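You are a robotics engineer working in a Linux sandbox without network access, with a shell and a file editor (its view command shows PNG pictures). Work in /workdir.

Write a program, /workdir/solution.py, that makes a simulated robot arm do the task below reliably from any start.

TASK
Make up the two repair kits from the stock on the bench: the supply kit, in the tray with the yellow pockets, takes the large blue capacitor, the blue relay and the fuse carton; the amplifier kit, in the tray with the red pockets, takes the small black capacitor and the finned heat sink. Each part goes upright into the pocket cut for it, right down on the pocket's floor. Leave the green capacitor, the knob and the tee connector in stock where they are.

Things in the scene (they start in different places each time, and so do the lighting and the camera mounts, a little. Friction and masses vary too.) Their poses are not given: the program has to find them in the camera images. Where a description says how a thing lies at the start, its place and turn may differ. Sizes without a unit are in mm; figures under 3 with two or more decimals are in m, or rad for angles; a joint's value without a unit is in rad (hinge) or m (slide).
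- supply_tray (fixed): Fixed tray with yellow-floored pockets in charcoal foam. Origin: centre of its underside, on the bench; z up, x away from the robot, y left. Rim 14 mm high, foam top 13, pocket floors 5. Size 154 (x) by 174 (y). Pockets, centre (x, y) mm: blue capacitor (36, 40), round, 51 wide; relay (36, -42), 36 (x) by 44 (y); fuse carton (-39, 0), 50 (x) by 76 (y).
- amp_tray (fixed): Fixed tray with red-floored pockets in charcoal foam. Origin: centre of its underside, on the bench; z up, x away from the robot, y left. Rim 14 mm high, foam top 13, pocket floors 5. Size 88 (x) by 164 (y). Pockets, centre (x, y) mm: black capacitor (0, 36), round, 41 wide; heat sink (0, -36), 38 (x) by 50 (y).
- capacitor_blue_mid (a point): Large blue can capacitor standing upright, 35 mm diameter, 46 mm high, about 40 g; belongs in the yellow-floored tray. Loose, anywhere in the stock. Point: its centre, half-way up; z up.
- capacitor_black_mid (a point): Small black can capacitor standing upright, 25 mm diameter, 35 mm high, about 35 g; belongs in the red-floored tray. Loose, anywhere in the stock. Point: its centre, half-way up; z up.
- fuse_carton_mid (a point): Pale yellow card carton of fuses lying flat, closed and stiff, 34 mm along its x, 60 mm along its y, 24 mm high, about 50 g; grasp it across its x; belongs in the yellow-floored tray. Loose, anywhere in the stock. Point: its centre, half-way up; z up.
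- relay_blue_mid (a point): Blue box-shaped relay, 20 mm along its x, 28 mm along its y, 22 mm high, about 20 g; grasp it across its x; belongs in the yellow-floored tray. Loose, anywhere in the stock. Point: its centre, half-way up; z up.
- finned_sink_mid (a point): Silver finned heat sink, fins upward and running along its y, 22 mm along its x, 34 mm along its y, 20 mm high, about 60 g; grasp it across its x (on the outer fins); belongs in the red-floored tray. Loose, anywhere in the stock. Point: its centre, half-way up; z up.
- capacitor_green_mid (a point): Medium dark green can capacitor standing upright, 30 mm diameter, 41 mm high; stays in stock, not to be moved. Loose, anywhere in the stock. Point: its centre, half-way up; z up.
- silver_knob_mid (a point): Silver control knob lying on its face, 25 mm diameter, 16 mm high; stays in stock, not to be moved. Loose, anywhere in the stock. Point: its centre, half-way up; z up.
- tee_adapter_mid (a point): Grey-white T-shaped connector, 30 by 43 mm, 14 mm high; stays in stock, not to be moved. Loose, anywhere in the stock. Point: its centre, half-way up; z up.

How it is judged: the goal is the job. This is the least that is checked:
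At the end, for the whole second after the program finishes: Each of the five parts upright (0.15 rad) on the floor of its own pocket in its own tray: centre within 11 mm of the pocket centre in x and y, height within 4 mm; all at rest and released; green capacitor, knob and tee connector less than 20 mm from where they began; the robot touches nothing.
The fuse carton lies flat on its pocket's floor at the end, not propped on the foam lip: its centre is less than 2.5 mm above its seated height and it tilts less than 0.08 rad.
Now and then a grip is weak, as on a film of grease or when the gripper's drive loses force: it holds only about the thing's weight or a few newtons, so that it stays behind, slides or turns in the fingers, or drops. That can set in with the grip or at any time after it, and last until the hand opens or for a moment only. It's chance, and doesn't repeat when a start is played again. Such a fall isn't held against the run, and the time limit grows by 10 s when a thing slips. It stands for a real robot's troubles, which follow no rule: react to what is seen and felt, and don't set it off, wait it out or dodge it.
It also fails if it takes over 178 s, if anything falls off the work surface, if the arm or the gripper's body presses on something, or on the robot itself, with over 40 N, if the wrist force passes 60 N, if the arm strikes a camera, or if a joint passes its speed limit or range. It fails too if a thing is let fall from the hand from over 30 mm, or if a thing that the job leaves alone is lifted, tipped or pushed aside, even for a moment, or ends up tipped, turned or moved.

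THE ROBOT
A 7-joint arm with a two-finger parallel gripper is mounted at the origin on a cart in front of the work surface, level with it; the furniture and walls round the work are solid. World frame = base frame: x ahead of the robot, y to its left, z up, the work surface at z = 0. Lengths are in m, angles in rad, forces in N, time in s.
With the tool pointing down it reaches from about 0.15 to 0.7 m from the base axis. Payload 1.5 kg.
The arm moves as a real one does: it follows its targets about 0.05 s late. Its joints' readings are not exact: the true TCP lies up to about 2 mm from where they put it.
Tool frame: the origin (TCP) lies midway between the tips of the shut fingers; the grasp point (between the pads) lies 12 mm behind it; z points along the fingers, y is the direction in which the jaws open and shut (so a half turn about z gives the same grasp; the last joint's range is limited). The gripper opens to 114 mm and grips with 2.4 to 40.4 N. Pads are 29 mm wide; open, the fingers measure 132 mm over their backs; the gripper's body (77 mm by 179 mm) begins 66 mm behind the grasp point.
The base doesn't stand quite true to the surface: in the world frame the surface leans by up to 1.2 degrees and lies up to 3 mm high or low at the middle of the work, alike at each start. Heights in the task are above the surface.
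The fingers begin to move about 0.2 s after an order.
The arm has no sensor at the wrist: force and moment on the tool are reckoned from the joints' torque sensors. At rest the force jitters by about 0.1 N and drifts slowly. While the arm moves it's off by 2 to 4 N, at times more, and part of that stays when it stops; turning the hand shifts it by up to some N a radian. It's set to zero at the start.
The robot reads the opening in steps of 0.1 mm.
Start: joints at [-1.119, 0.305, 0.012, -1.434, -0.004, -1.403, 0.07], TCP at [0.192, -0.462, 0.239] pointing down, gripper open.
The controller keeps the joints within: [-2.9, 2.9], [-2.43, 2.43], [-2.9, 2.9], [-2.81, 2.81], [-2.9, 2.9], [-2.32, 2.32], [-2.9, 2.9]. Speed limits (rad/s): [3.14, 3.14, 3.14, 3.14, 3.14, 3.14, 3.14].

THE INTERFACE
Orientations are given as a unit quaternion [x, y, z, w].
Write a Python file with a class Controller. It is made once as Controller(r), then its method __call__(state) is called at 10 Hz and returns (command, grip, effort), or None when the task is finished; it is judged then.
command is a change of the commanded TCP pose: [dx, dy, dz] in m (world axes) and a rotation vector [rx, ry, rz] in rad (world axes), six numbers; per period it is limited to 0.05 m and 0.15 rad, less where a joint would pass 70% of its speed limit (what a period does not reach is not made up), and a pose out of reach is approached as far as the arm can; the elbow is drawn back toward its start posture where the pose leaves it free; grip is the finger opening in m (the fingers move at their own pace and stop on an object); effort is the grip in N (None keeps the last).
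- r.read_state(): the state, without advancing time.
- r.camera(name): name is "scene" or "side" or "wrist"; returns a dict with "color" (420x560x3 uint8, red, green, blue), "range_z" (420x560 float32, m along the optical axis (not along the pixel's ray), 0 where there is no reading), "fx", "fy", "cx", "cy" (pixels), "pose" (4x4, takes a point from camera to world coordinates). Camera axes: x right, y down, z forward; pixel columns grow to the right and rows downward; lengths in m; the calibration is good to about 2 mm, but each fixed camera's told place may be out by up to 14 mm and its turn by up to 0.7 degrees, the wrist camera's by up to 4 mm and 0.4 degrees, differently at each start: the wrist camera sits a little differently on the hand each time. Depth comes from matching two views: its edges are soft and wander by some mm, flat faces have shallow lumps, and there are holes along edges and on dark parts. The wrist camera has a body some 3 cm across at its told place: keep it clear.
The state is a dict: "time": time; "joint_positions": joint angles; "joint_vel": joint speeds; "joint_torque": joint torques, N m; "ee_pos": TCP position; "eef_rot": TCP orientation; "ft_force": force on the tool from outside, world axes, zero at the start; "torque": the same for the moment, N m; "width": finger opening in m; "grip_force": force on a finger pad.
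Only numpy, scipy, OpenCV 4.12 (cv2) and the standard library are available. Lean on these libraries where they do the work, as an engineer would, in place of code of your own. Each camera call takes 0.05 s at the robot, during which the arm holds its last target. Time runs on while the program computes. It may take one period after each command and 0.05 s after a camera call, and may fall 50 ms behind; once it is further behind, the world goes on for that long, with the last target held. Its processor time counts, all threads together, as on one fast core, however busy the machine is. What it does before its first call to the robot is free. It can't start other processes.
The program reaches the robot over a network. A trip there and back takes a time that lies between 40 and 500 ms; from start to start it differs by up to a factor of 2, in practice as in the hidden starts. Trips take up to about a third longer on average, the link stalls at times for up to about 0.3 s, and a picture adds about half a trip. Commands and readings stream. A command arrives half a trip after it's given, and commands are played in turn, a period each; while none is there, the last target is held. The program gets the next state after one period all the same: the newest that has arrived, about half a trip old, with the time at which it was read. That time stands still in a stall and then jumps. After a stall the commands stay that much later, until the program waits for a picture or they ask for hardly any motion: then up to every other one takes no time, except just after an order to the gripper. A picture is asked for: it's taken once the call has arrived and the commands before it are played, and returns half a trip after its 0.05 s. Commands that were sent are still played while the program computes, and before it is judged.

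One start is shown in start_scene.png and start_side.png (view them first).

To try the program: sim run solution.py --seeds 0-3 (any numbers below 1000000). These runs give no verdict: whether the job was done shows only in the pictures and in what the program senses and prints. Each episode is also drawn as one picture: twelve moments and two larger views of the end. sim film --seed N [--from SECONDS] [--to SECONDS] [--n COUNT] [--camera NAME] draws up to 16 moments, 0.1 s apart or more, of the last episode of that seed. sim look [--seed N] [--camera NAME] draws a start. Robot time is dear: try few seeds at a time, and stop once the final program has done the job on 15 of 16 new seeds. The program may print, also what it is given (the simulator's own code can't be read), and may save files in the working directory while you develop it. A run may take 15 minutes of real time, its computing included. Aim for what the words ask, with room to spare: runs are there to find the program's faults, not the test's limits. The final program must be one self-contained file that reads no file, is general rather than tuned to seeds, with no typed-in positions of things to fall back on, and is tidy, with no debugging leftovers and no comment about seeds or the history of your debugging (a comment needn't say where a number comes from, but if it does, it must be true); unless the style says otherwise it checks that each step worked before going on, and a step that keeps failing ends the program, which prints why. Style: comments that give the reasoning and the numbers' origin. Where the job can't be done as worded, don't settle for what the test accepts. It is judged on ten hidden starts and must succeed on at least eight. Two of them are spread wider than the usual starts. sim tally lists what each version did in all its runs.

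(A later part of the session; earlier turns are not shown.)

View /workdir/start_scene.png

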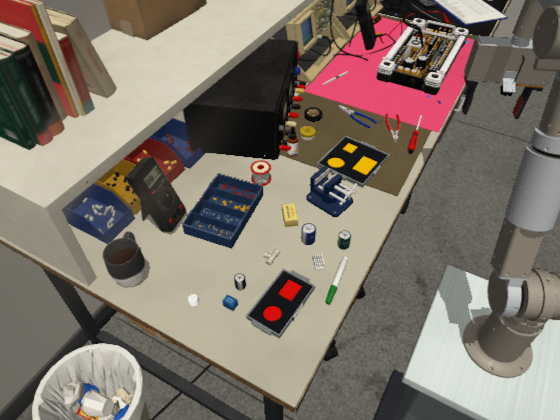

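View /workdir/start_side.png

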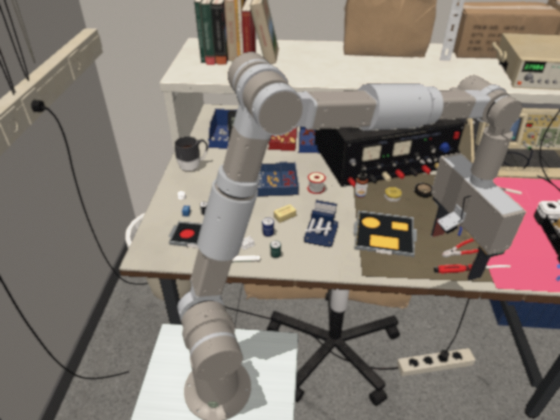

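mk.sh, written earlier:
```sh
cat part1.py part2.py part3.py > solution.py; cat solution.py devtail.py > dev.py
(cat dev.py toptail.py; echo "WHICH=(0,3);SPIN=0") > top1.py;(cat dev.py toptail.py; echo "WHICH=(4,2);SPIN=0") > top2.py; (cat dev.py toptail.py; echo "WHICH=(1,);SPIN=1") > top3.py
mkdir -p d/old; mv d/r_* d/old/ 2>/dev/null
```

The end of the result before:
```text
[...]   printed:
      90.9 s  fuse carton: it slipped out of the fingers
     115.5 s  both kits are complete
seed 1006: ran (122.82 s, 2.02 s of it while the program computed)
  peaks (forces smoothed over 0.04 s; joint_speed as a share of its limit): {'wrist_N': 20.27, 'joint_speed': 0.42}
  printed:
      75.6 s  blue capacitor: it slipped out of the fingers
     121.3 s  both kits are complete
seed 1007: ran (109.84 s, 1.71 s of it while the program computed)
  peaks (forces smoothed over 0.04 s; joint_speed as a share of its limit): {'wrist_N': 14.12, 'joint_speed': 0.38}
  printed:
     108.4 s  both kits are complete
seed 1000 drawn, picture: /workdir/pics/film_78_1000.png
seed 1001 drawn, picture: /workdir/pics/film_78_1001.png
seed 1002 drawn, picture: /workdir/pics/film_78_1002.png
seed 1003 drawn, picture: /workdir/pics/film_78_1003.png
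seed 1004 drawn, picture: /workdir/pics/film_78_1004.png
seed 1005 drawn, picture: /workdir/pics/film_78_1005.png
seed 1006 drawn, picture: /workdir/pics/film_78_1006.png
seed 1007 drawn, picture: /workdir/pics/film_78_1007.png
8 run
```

```bash
cd /workdir; sim run solution.py --seeds 1008-1015 | grep -v ": seated"; sim film --seed 1006 --from 0 --to 122.8 --n 2 --camera scene; python3 -c "
import cv2,glob
for f in glob.glob('pics/part*'): print(f,cv2.imread(f).shape)"
```

```text
seed 1008: ran (114.34 s, 2.2 s of it while the program computed)
  peaks (forces smoothed over 0.04 s; joint_speed as a share of its limit): {'wrist_N': 13.94, 'joint_speed': 0.4}
  printed:
     112.9 s  both kits are complete
seed 1009: ran (113.37 s, 2.17 s of it while the program computed)
  peaks (forces smoothed over 0.04 s; joint_speed as a share of its limit): {'wrist_N': 13.59, 'joint_speed': 0.53}
  printed:
     111.9 s  both kits are complete
seed 1010: ran (106.82 s, 2.28 s of it while the program computed)
  peaks (forces smoothed over 0.04 s; joint_speed as a share of its limit): {'wrist_N': 15.53, 'joint_speed': 0.49}
  printed:
     105.4 s  both kits are complete
seed 1011: ran (120.2 s, 2.67 s of it while the program computed)
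  peaks (forces smoothed over 0.04 s; joint_speed as a share of its limit): {'wrist_N': 15.59, 'joint_speed': 0.63}
  printed:
     118.7 s  both kits are complete
seed 1012: ran (118.92 s, 2.09 s of it while the program computed)
  peaks (forces smoothed over 0.04 s; joint_speed as a share of its limit): {'wrist_N': 17.3, 'joint_speed': 0.43}
  printed:
     117.4 s  both kits are complete
seed 1013: ran (117.84 s, 2.03 s of it while the program computed)
  peaks (forces smoothed over 0.04 s; joint_speed as a share of its limit): {'wrist_N': 10.28, 'joint_speed': 0.47}
  printed:
     116.3 s  both kits are complete
seed 1014: ran (125.63 s, 2.13 s of it while the program computed)
  peaks (forces smoothed over 0.04 s; joint_speed as a share of its limit): {'wrist_N': 17.08, 'joint_speed': 0.55}
  printed:
     124.1 s  both kits are complete
seed 1015: ran (115.16 s, 1.96 s of it while the program computed)
  peaks (forces smoothed over 0.04 s; joint_speed as a share of its limit): {'wrist_N': 13.58, 'joint_speed': 0.4}
  printed:
     113.8 s  both kits are complete
seed 1008 drawn, picture: /workdir/pics/film_86_1008.png
seed 1009 drawn, picture: /workdir/pics/film_86_1009.png
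seed 1010 drawn, picture: /workdir/pics/film_86_1010.png
seed 1011 drawn, picture: /workdir/pics/film_86_1011.png
seed 1012 drawn, picture: /workdir/pics/film_86_1012.png
seed 1013 drawn, picture: /workdir/pics/film_86_1013.png
seed 1014 drawn, picture: /workdir/pics/film_86_1014.png
seed 1015 drawn, picture: /workdir/pics/film_86_1015.png
8 run
picture: /workdir/pics/part_1_1006.png
pics/part_0_22.png (675, 1200, 3)
pics/part_1_1006.png (450, 1200, 3)
```

```bash
cd /workdir; i=1000; for t in 129.2 132.5 117 117.7 116.8 116.9 122.8 109.8 114.3 113.3 106.8 120.1 118.9 117.8 125.6 115.1; do sim film --seed $i --from 0 --to $t --n 2 --camera scene >/dev/null; i=$((i+1)); done; python3 - <<'E'
import cv2,glob,numpy as np,os
T=[]
for s in range(1000,1016):
    im=cv2.imread(max(glob.glob('pics/part_*_%d.png'%s),key=os.path.getmtime));a,b=im[120:390,150:460],im[120:390,750:1060]
    t=cv2.resize(np.hstack([b,cv2.convertScaleAbs(cv2.absdiff(a,b),alpha=2.5)]),None,fx=1.55,fy=1.55,interpolation=cv2.INTER_CUBIC);cv2.putText(t,str(s),(5,22),0,.8,(0,255,255),2);T.append(t)
for n,o in (('a',0),('b',8)): cv2.imwrite(n+'.png',np.vstack([np.hstack(T[o+i:o+i+2]) for i in range(0,8,2)]))
E
```

View /workdir/a.png

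View /workdir/b.png

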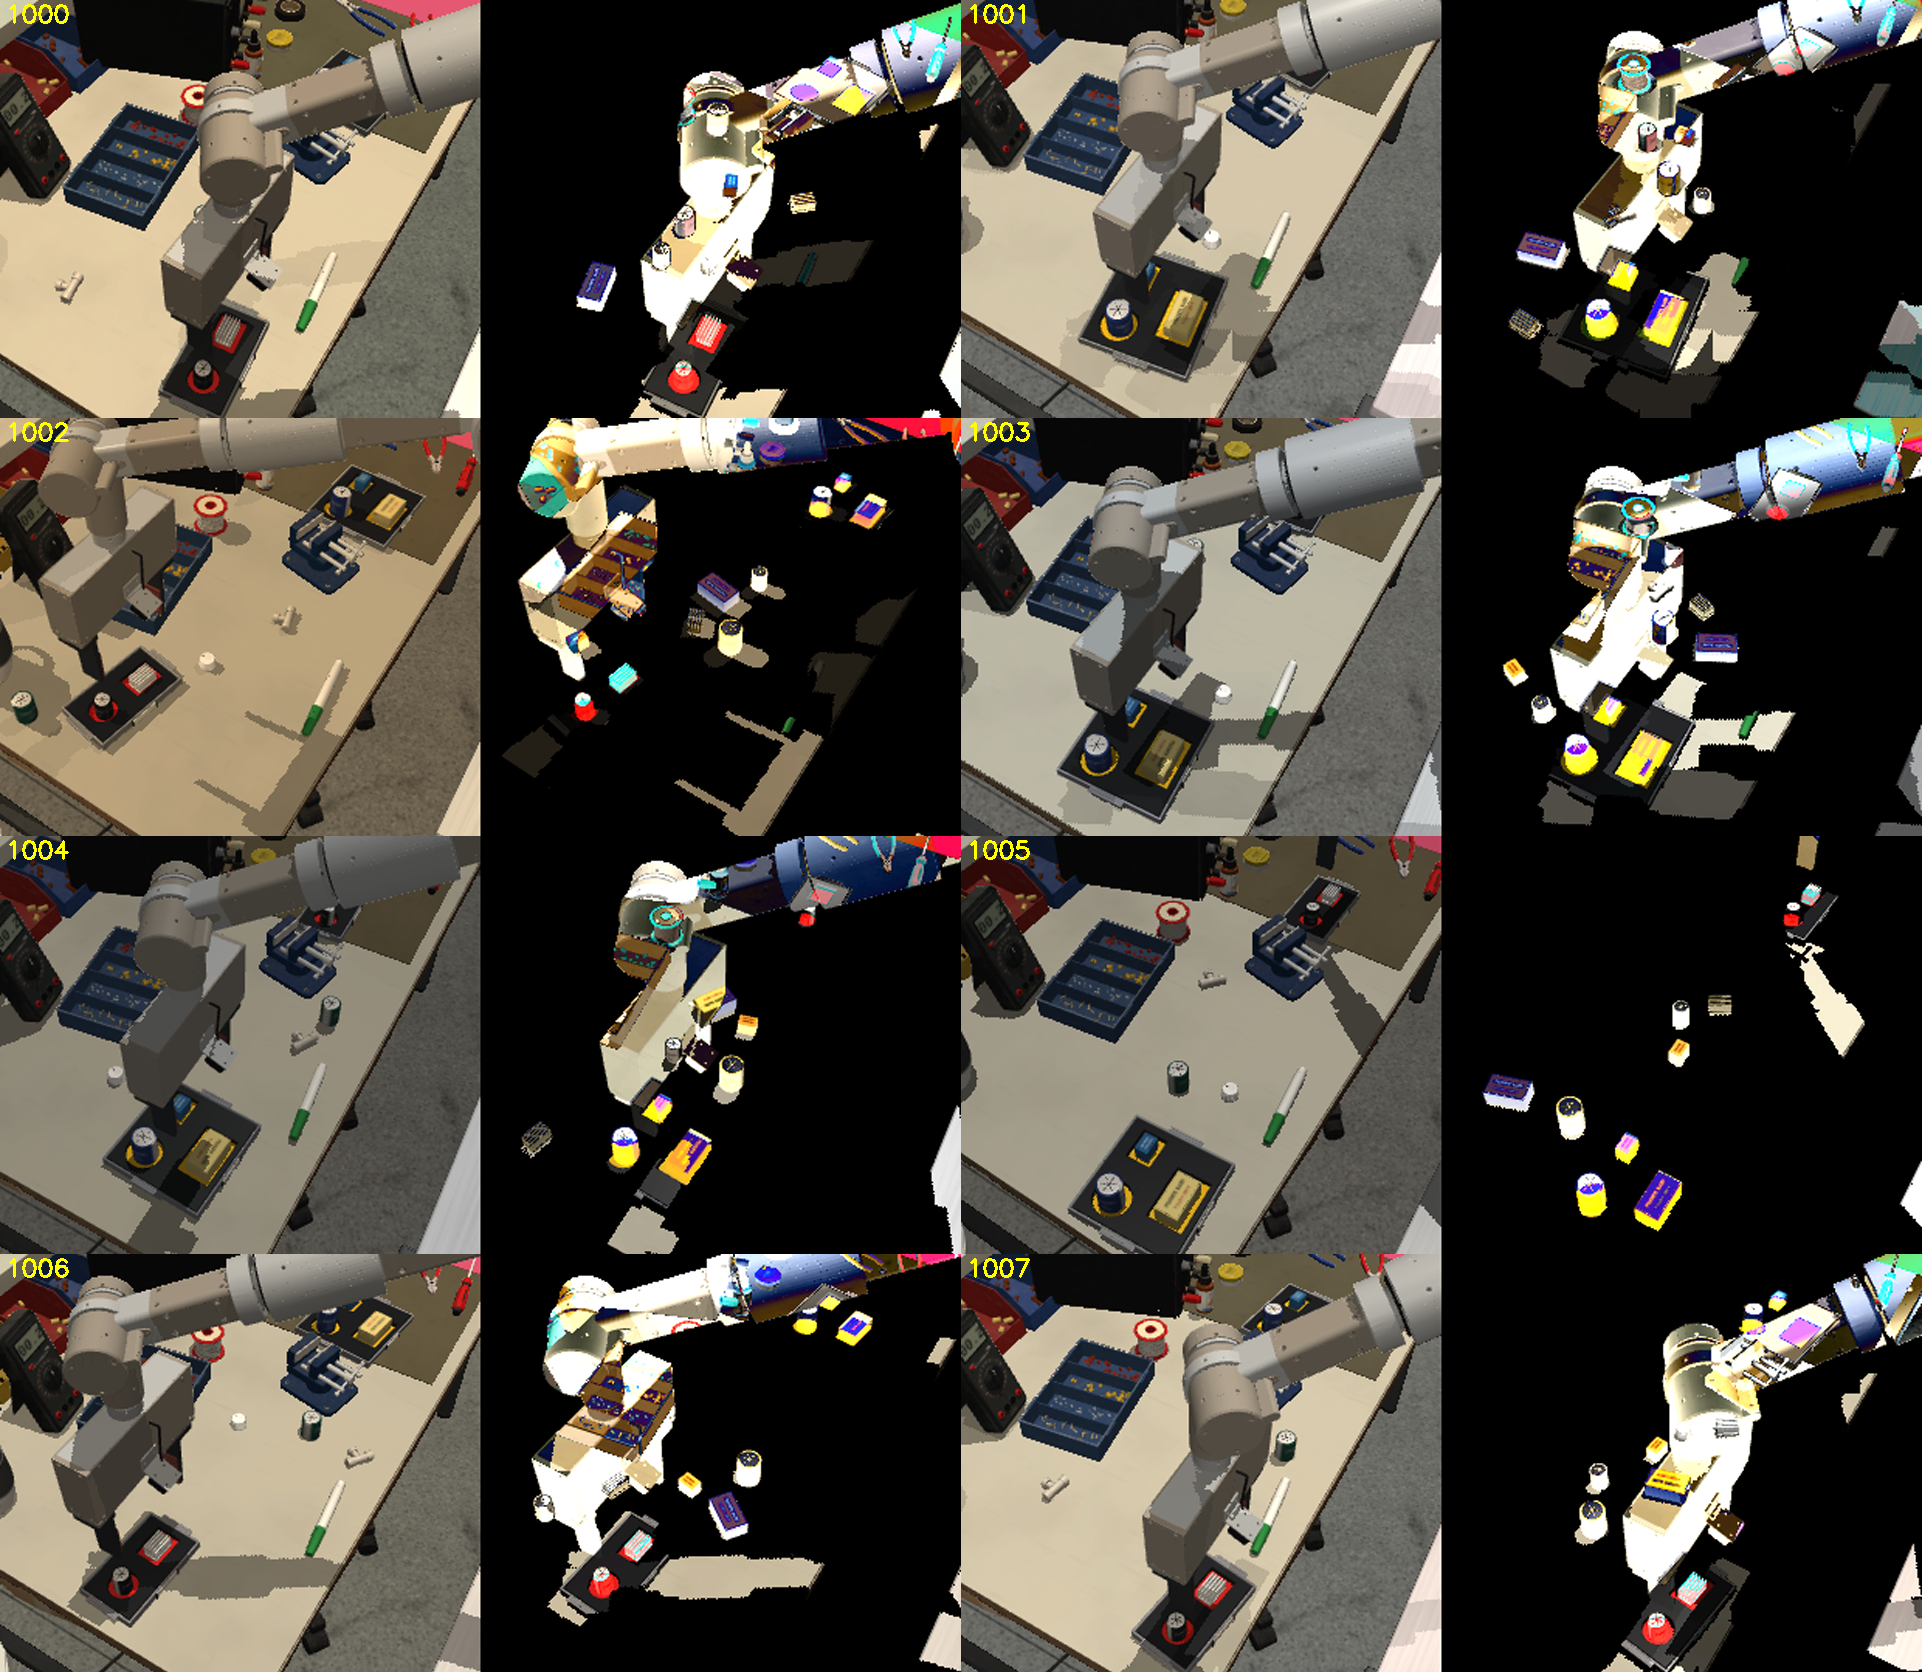

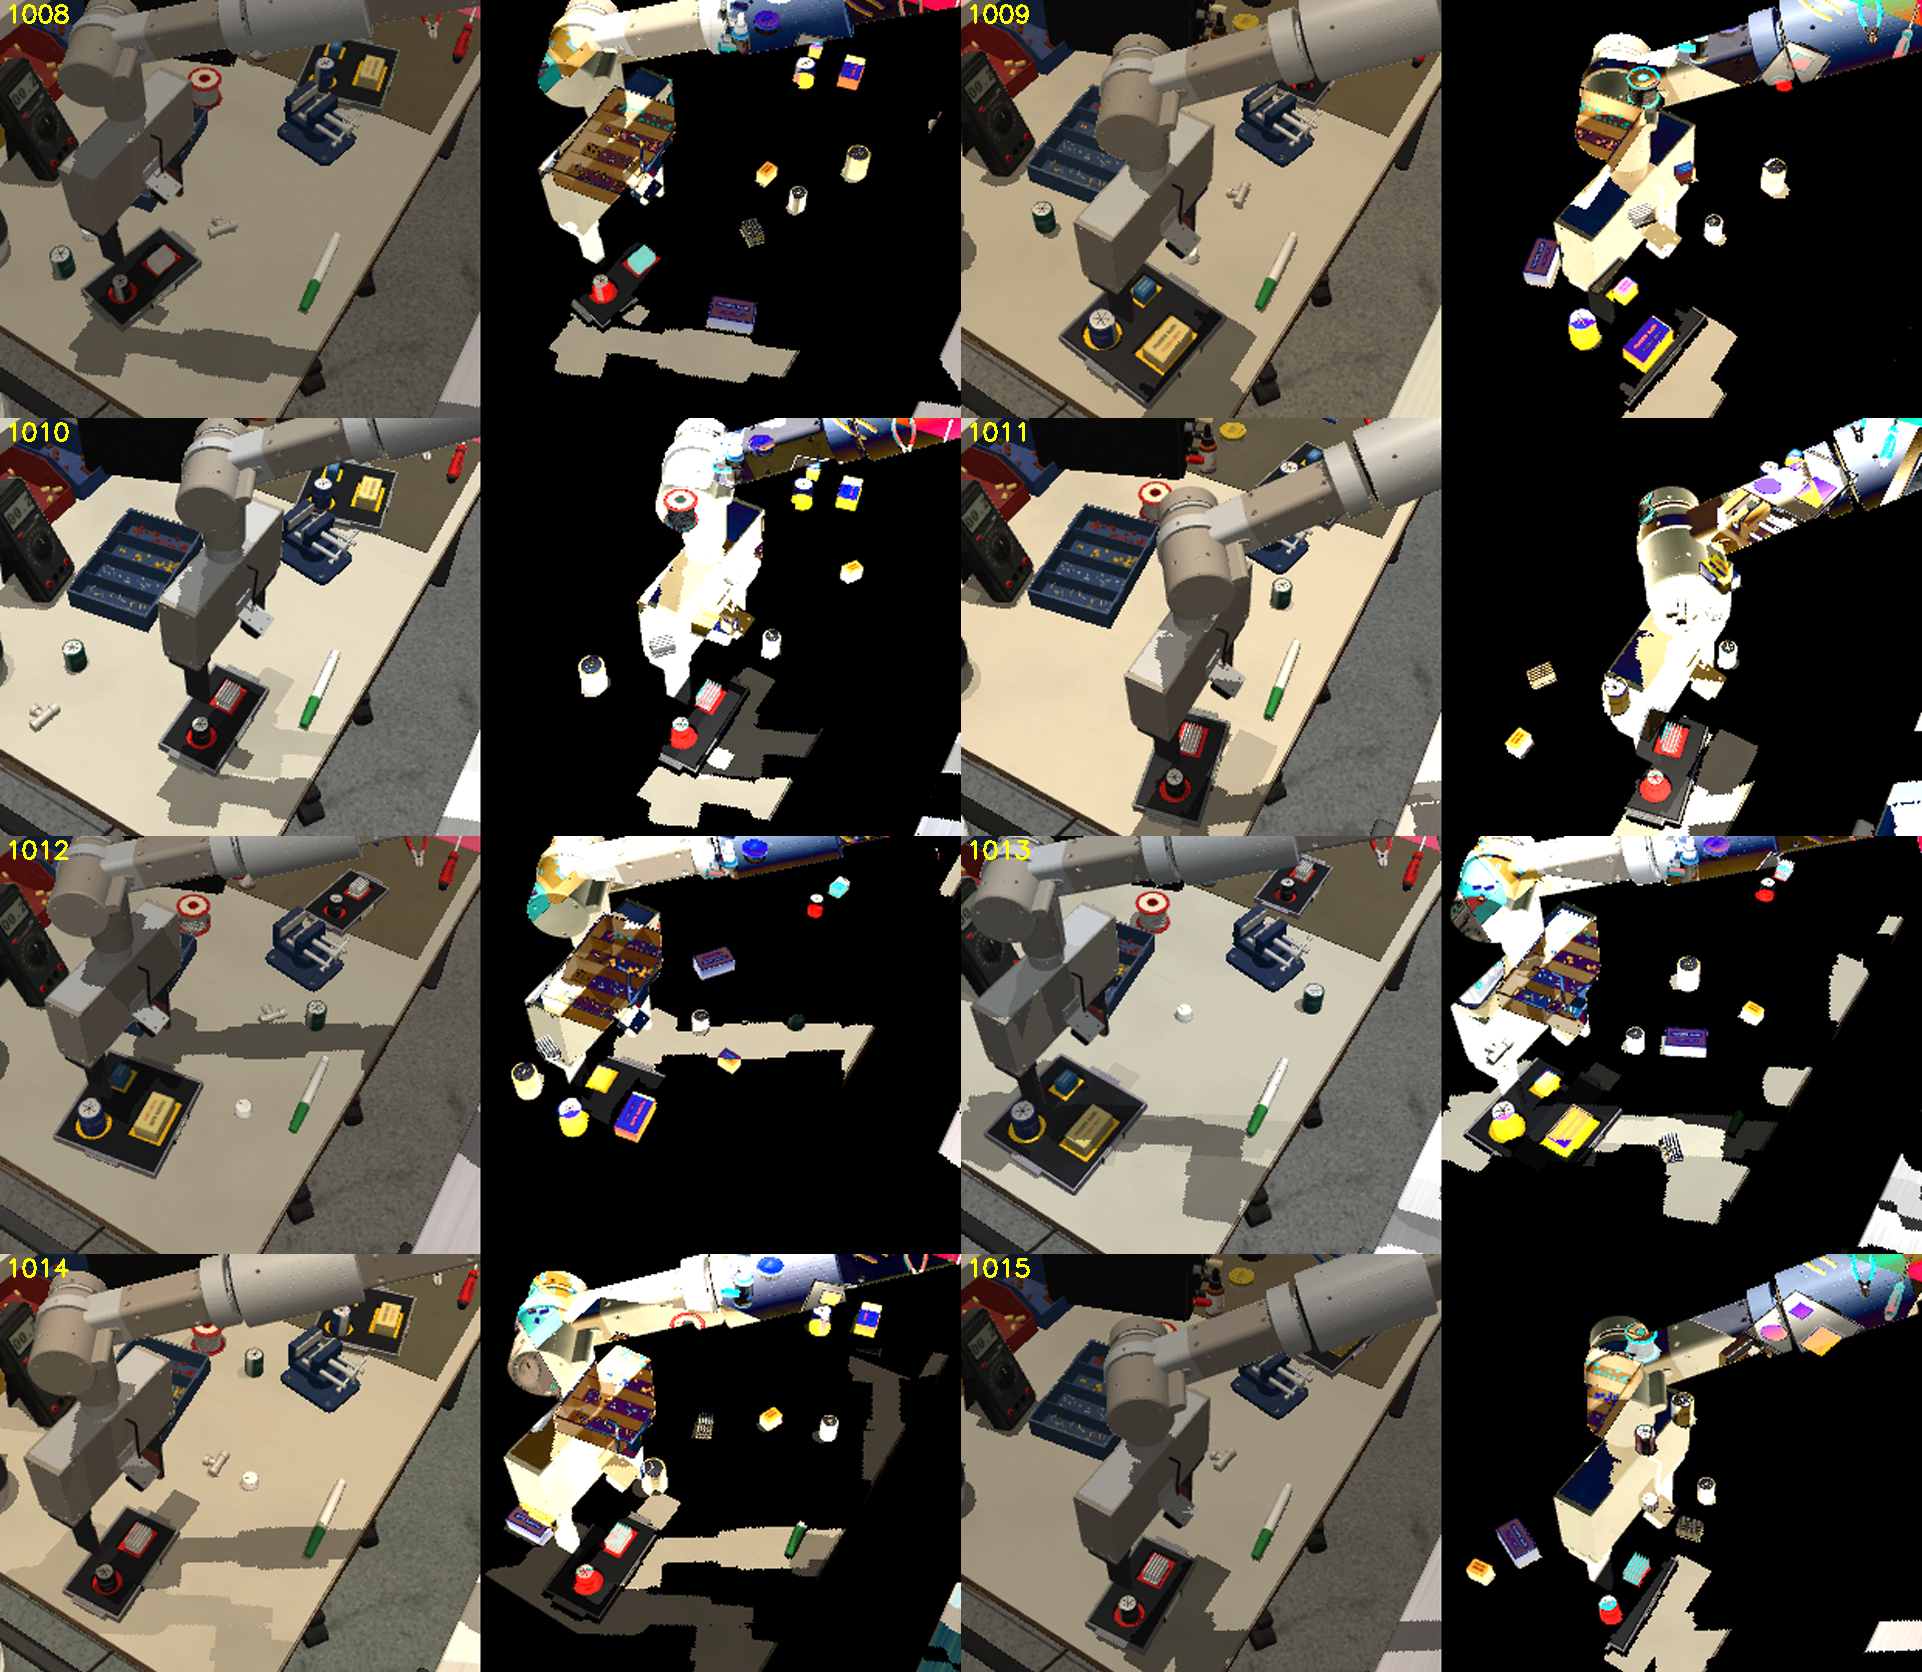

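```bash
cd /workdir; for p in 1000:124.3 1001:127.7 1003:112.9 1007:105.2 1008:109.6 1009:108.6 1010:102.2 1011:115.4 1013:113 1015:110.6; do sim film --seed ${p%:*} --from 0 --to ${p#*:} --n 2 --camera scene >/dev/null; done; python3 - <<'E'
import cv2,glob,numpy as np,os
T=[]
for s in (1000,1001,1003,1007,1008,1009,1010,1011,1013,1015):
    im=cv2.imread(max(glob.glob('pics/part_*_%d.png'%s),key=os.path.getmtime));a,b=im[120:390,150:460],im[120:390,750:1060]
    t=cv2.resize(np.hstack([b,cv2.convertScaleAbs(cv2.absdiff(a,b),alpha=2.5)]),None,fx=1.4,fy=1.4,interpolation=cv2.INTER_CUBIC);cv2.putText(t,str(s),(5,22),0,.8,(0,255,255),2);T.append(t)
cv2.imwrite('a.png',np.vstack([np.hstack(T[i:i+2]) for i in range(0,10,2)]))
E
sim tally | tail -30; mkdir -p dev; for f in *.py mk.sh; do [ $f = solution.py ] || mv $f dev/; done; rm -rf d __pycache__; grep -nE "seed|pickle|debug|[^._ ]open\(" solution.py; ls
```

View /workdir/a.png

```text
versions 1-2: 12 runs
version 3, dev.py: 3 runs, on seeds 0-2; peak wrist force 12 N, highest fall 0 mm, largest shift of a thing to be left alone 0 mm
version 4, top1.py: 1 runs, on seeds 4; peak wrist force 11 N, highest fall 0 mm, largest shift of a thing to be left alone 0 mm
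version 5, top2.py: 1 runs, on seeds 5; peak wrist force 11 N, highest fall 0 mm, largest shift of a thing to be left alone 0 mm
version 6, dev.py: 6 runs, on seeds 6-11; peak wrist force 17 N, highest fall 0 mm, largest shift of a thing to be left alone 0 mm
version 7, drop.py: 6 runs, on seeds 12-17; peak wrist force 14 N, highest fall 37 mm, largest shift of a thing to be left alone 0 mm
version 8, top3.py: 1 runs, on seeds 18; peak wrist force 15 N, highest fall 0 mm, largest shift of a thing to be left alone 0 mm
version 9, dev.py: 1 runs, on seeds 14; peak wrist force 17 N, highest fall 0 mm, largest shift of a thing to be left alone 0 mm
version 10, drop.py: 4 runs, on seeds 19-22; peak wrist force 36 N, highest fall 19 mm, largest shift of a thing to be left alone 0 mm
version 11, plan.py: 28 runs, on seeds 100-127; peak wrist force 7 N, highest fall 0 mm, largest shift of a thing to be left alone 0 mm
version 12, lip.py: 4 runs, on seeds 106,119,121,127; peak wrist force 17 N, highest fall 1 mm, largest shift of a thing to be left alone 0 mm
version 13, lip.py: 3 runs, on seeds 106-107,127; peak wrist force 16 N, highest fall 0 mm, largest shift of a thing to be left alone 0 mm
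version 14, solution.py as it stands: 16 runs, on seeds 1000-1015; peak wrist force 20 N, highest fall 0 mm, largest shift of a thing to be left alone 0 mm
a.png
b.png
dev
pics
solution.py
start_scene.png
start_side.png
```

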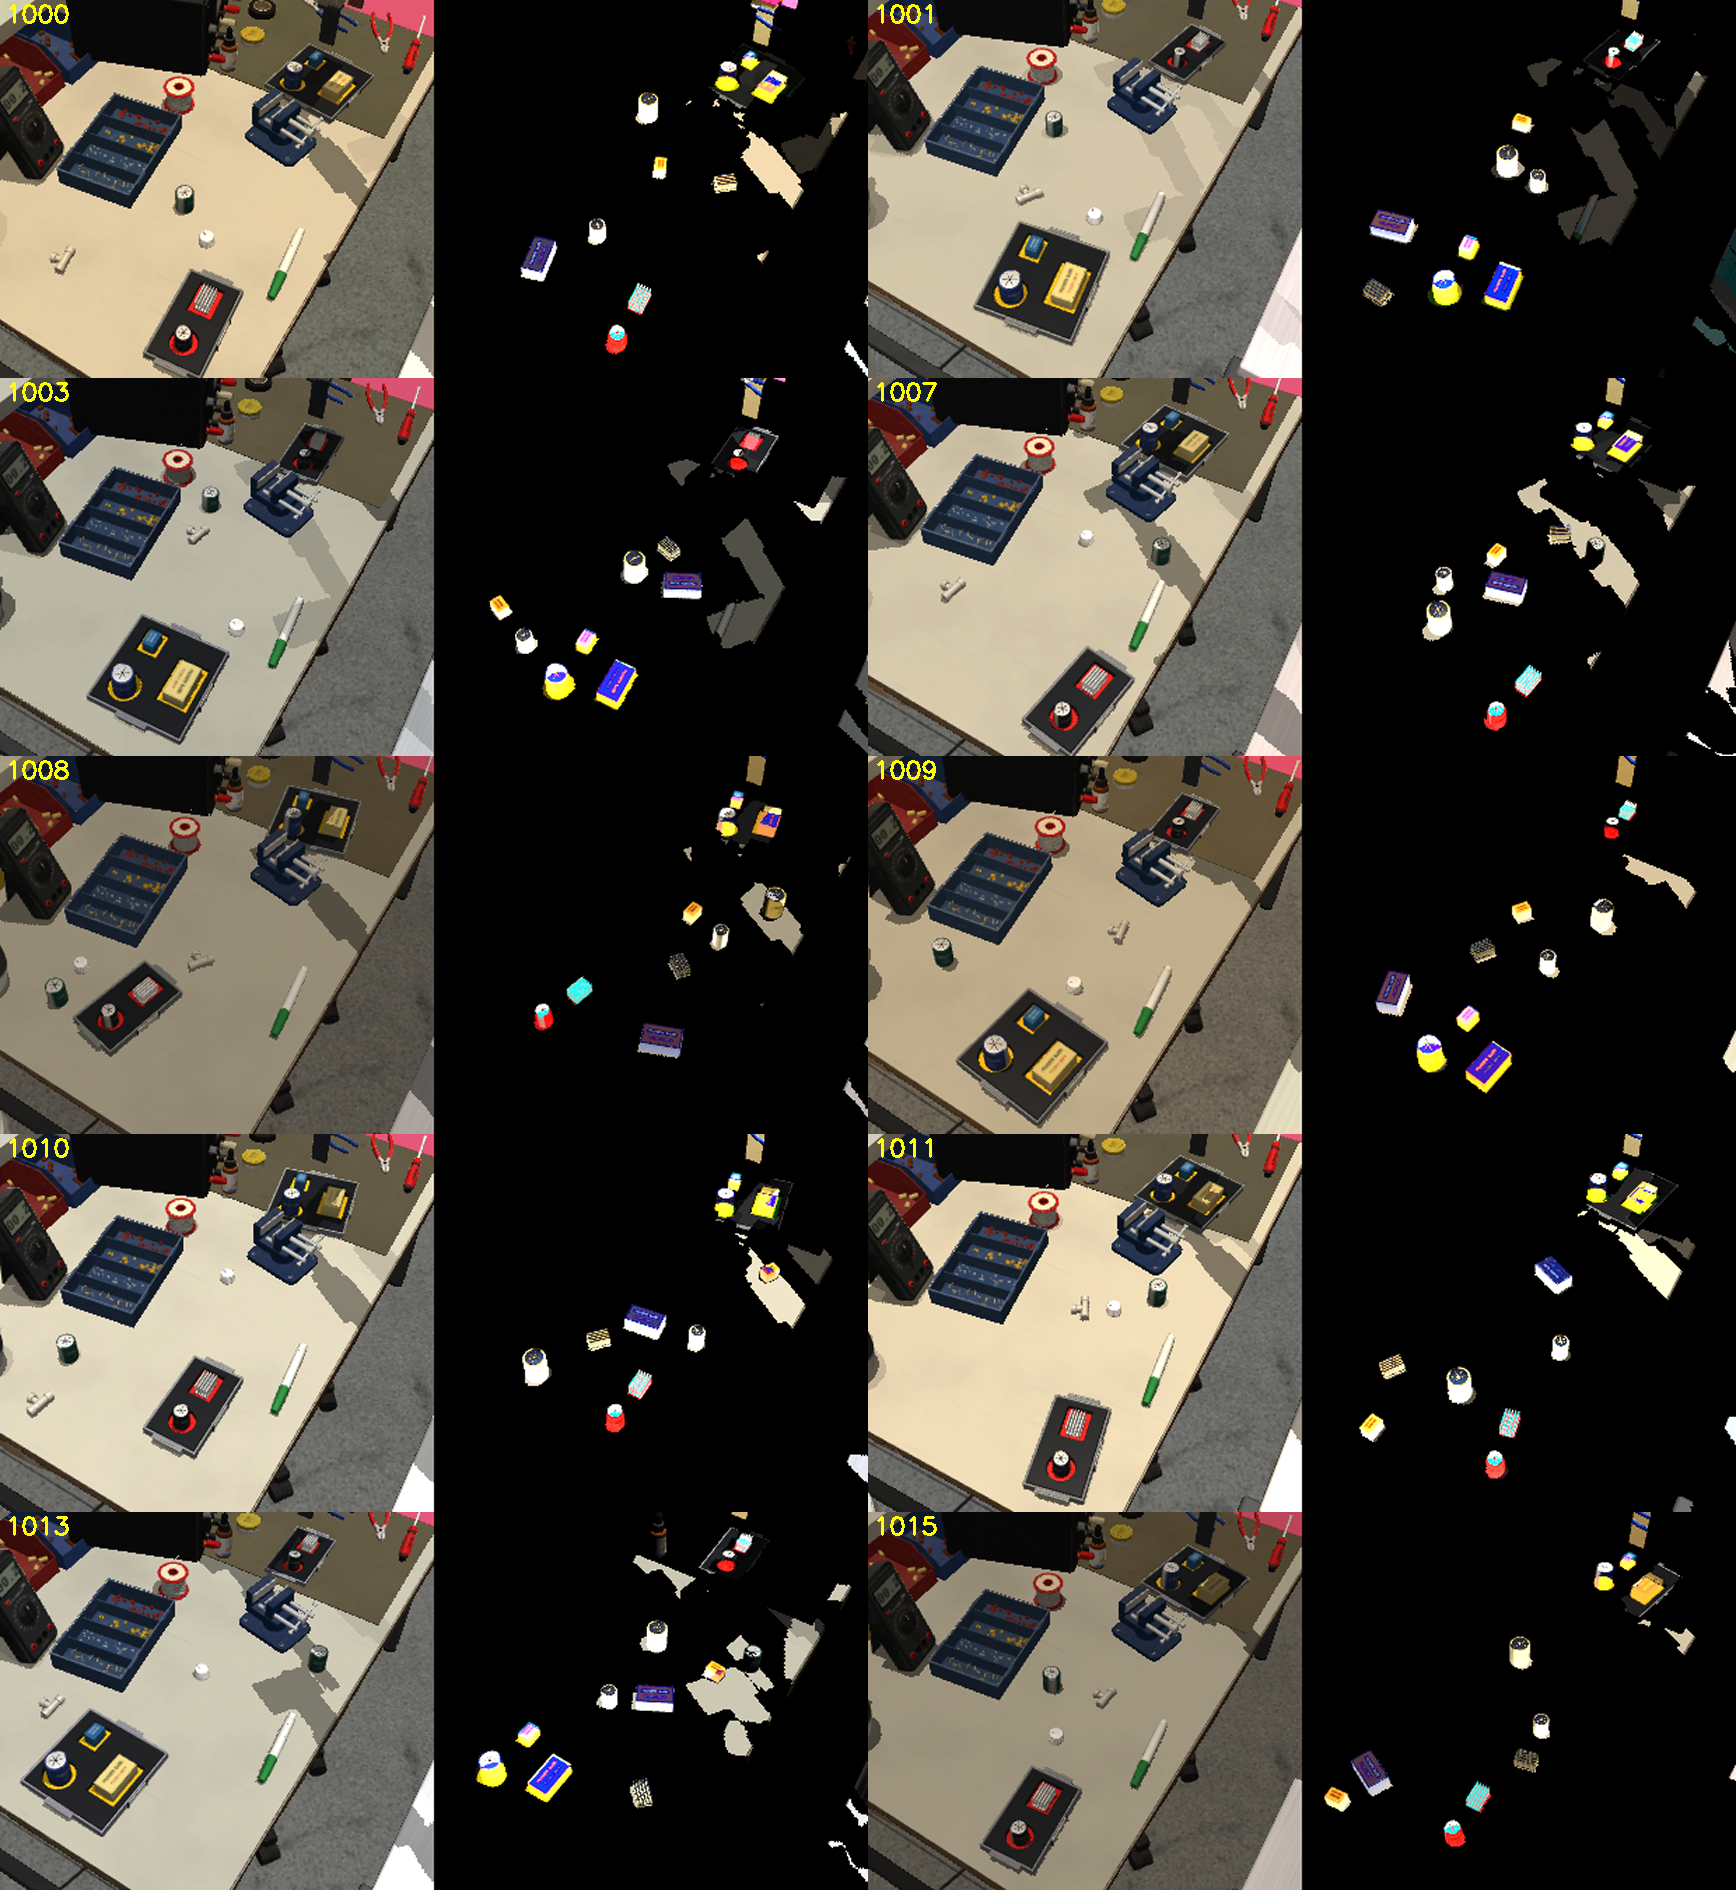

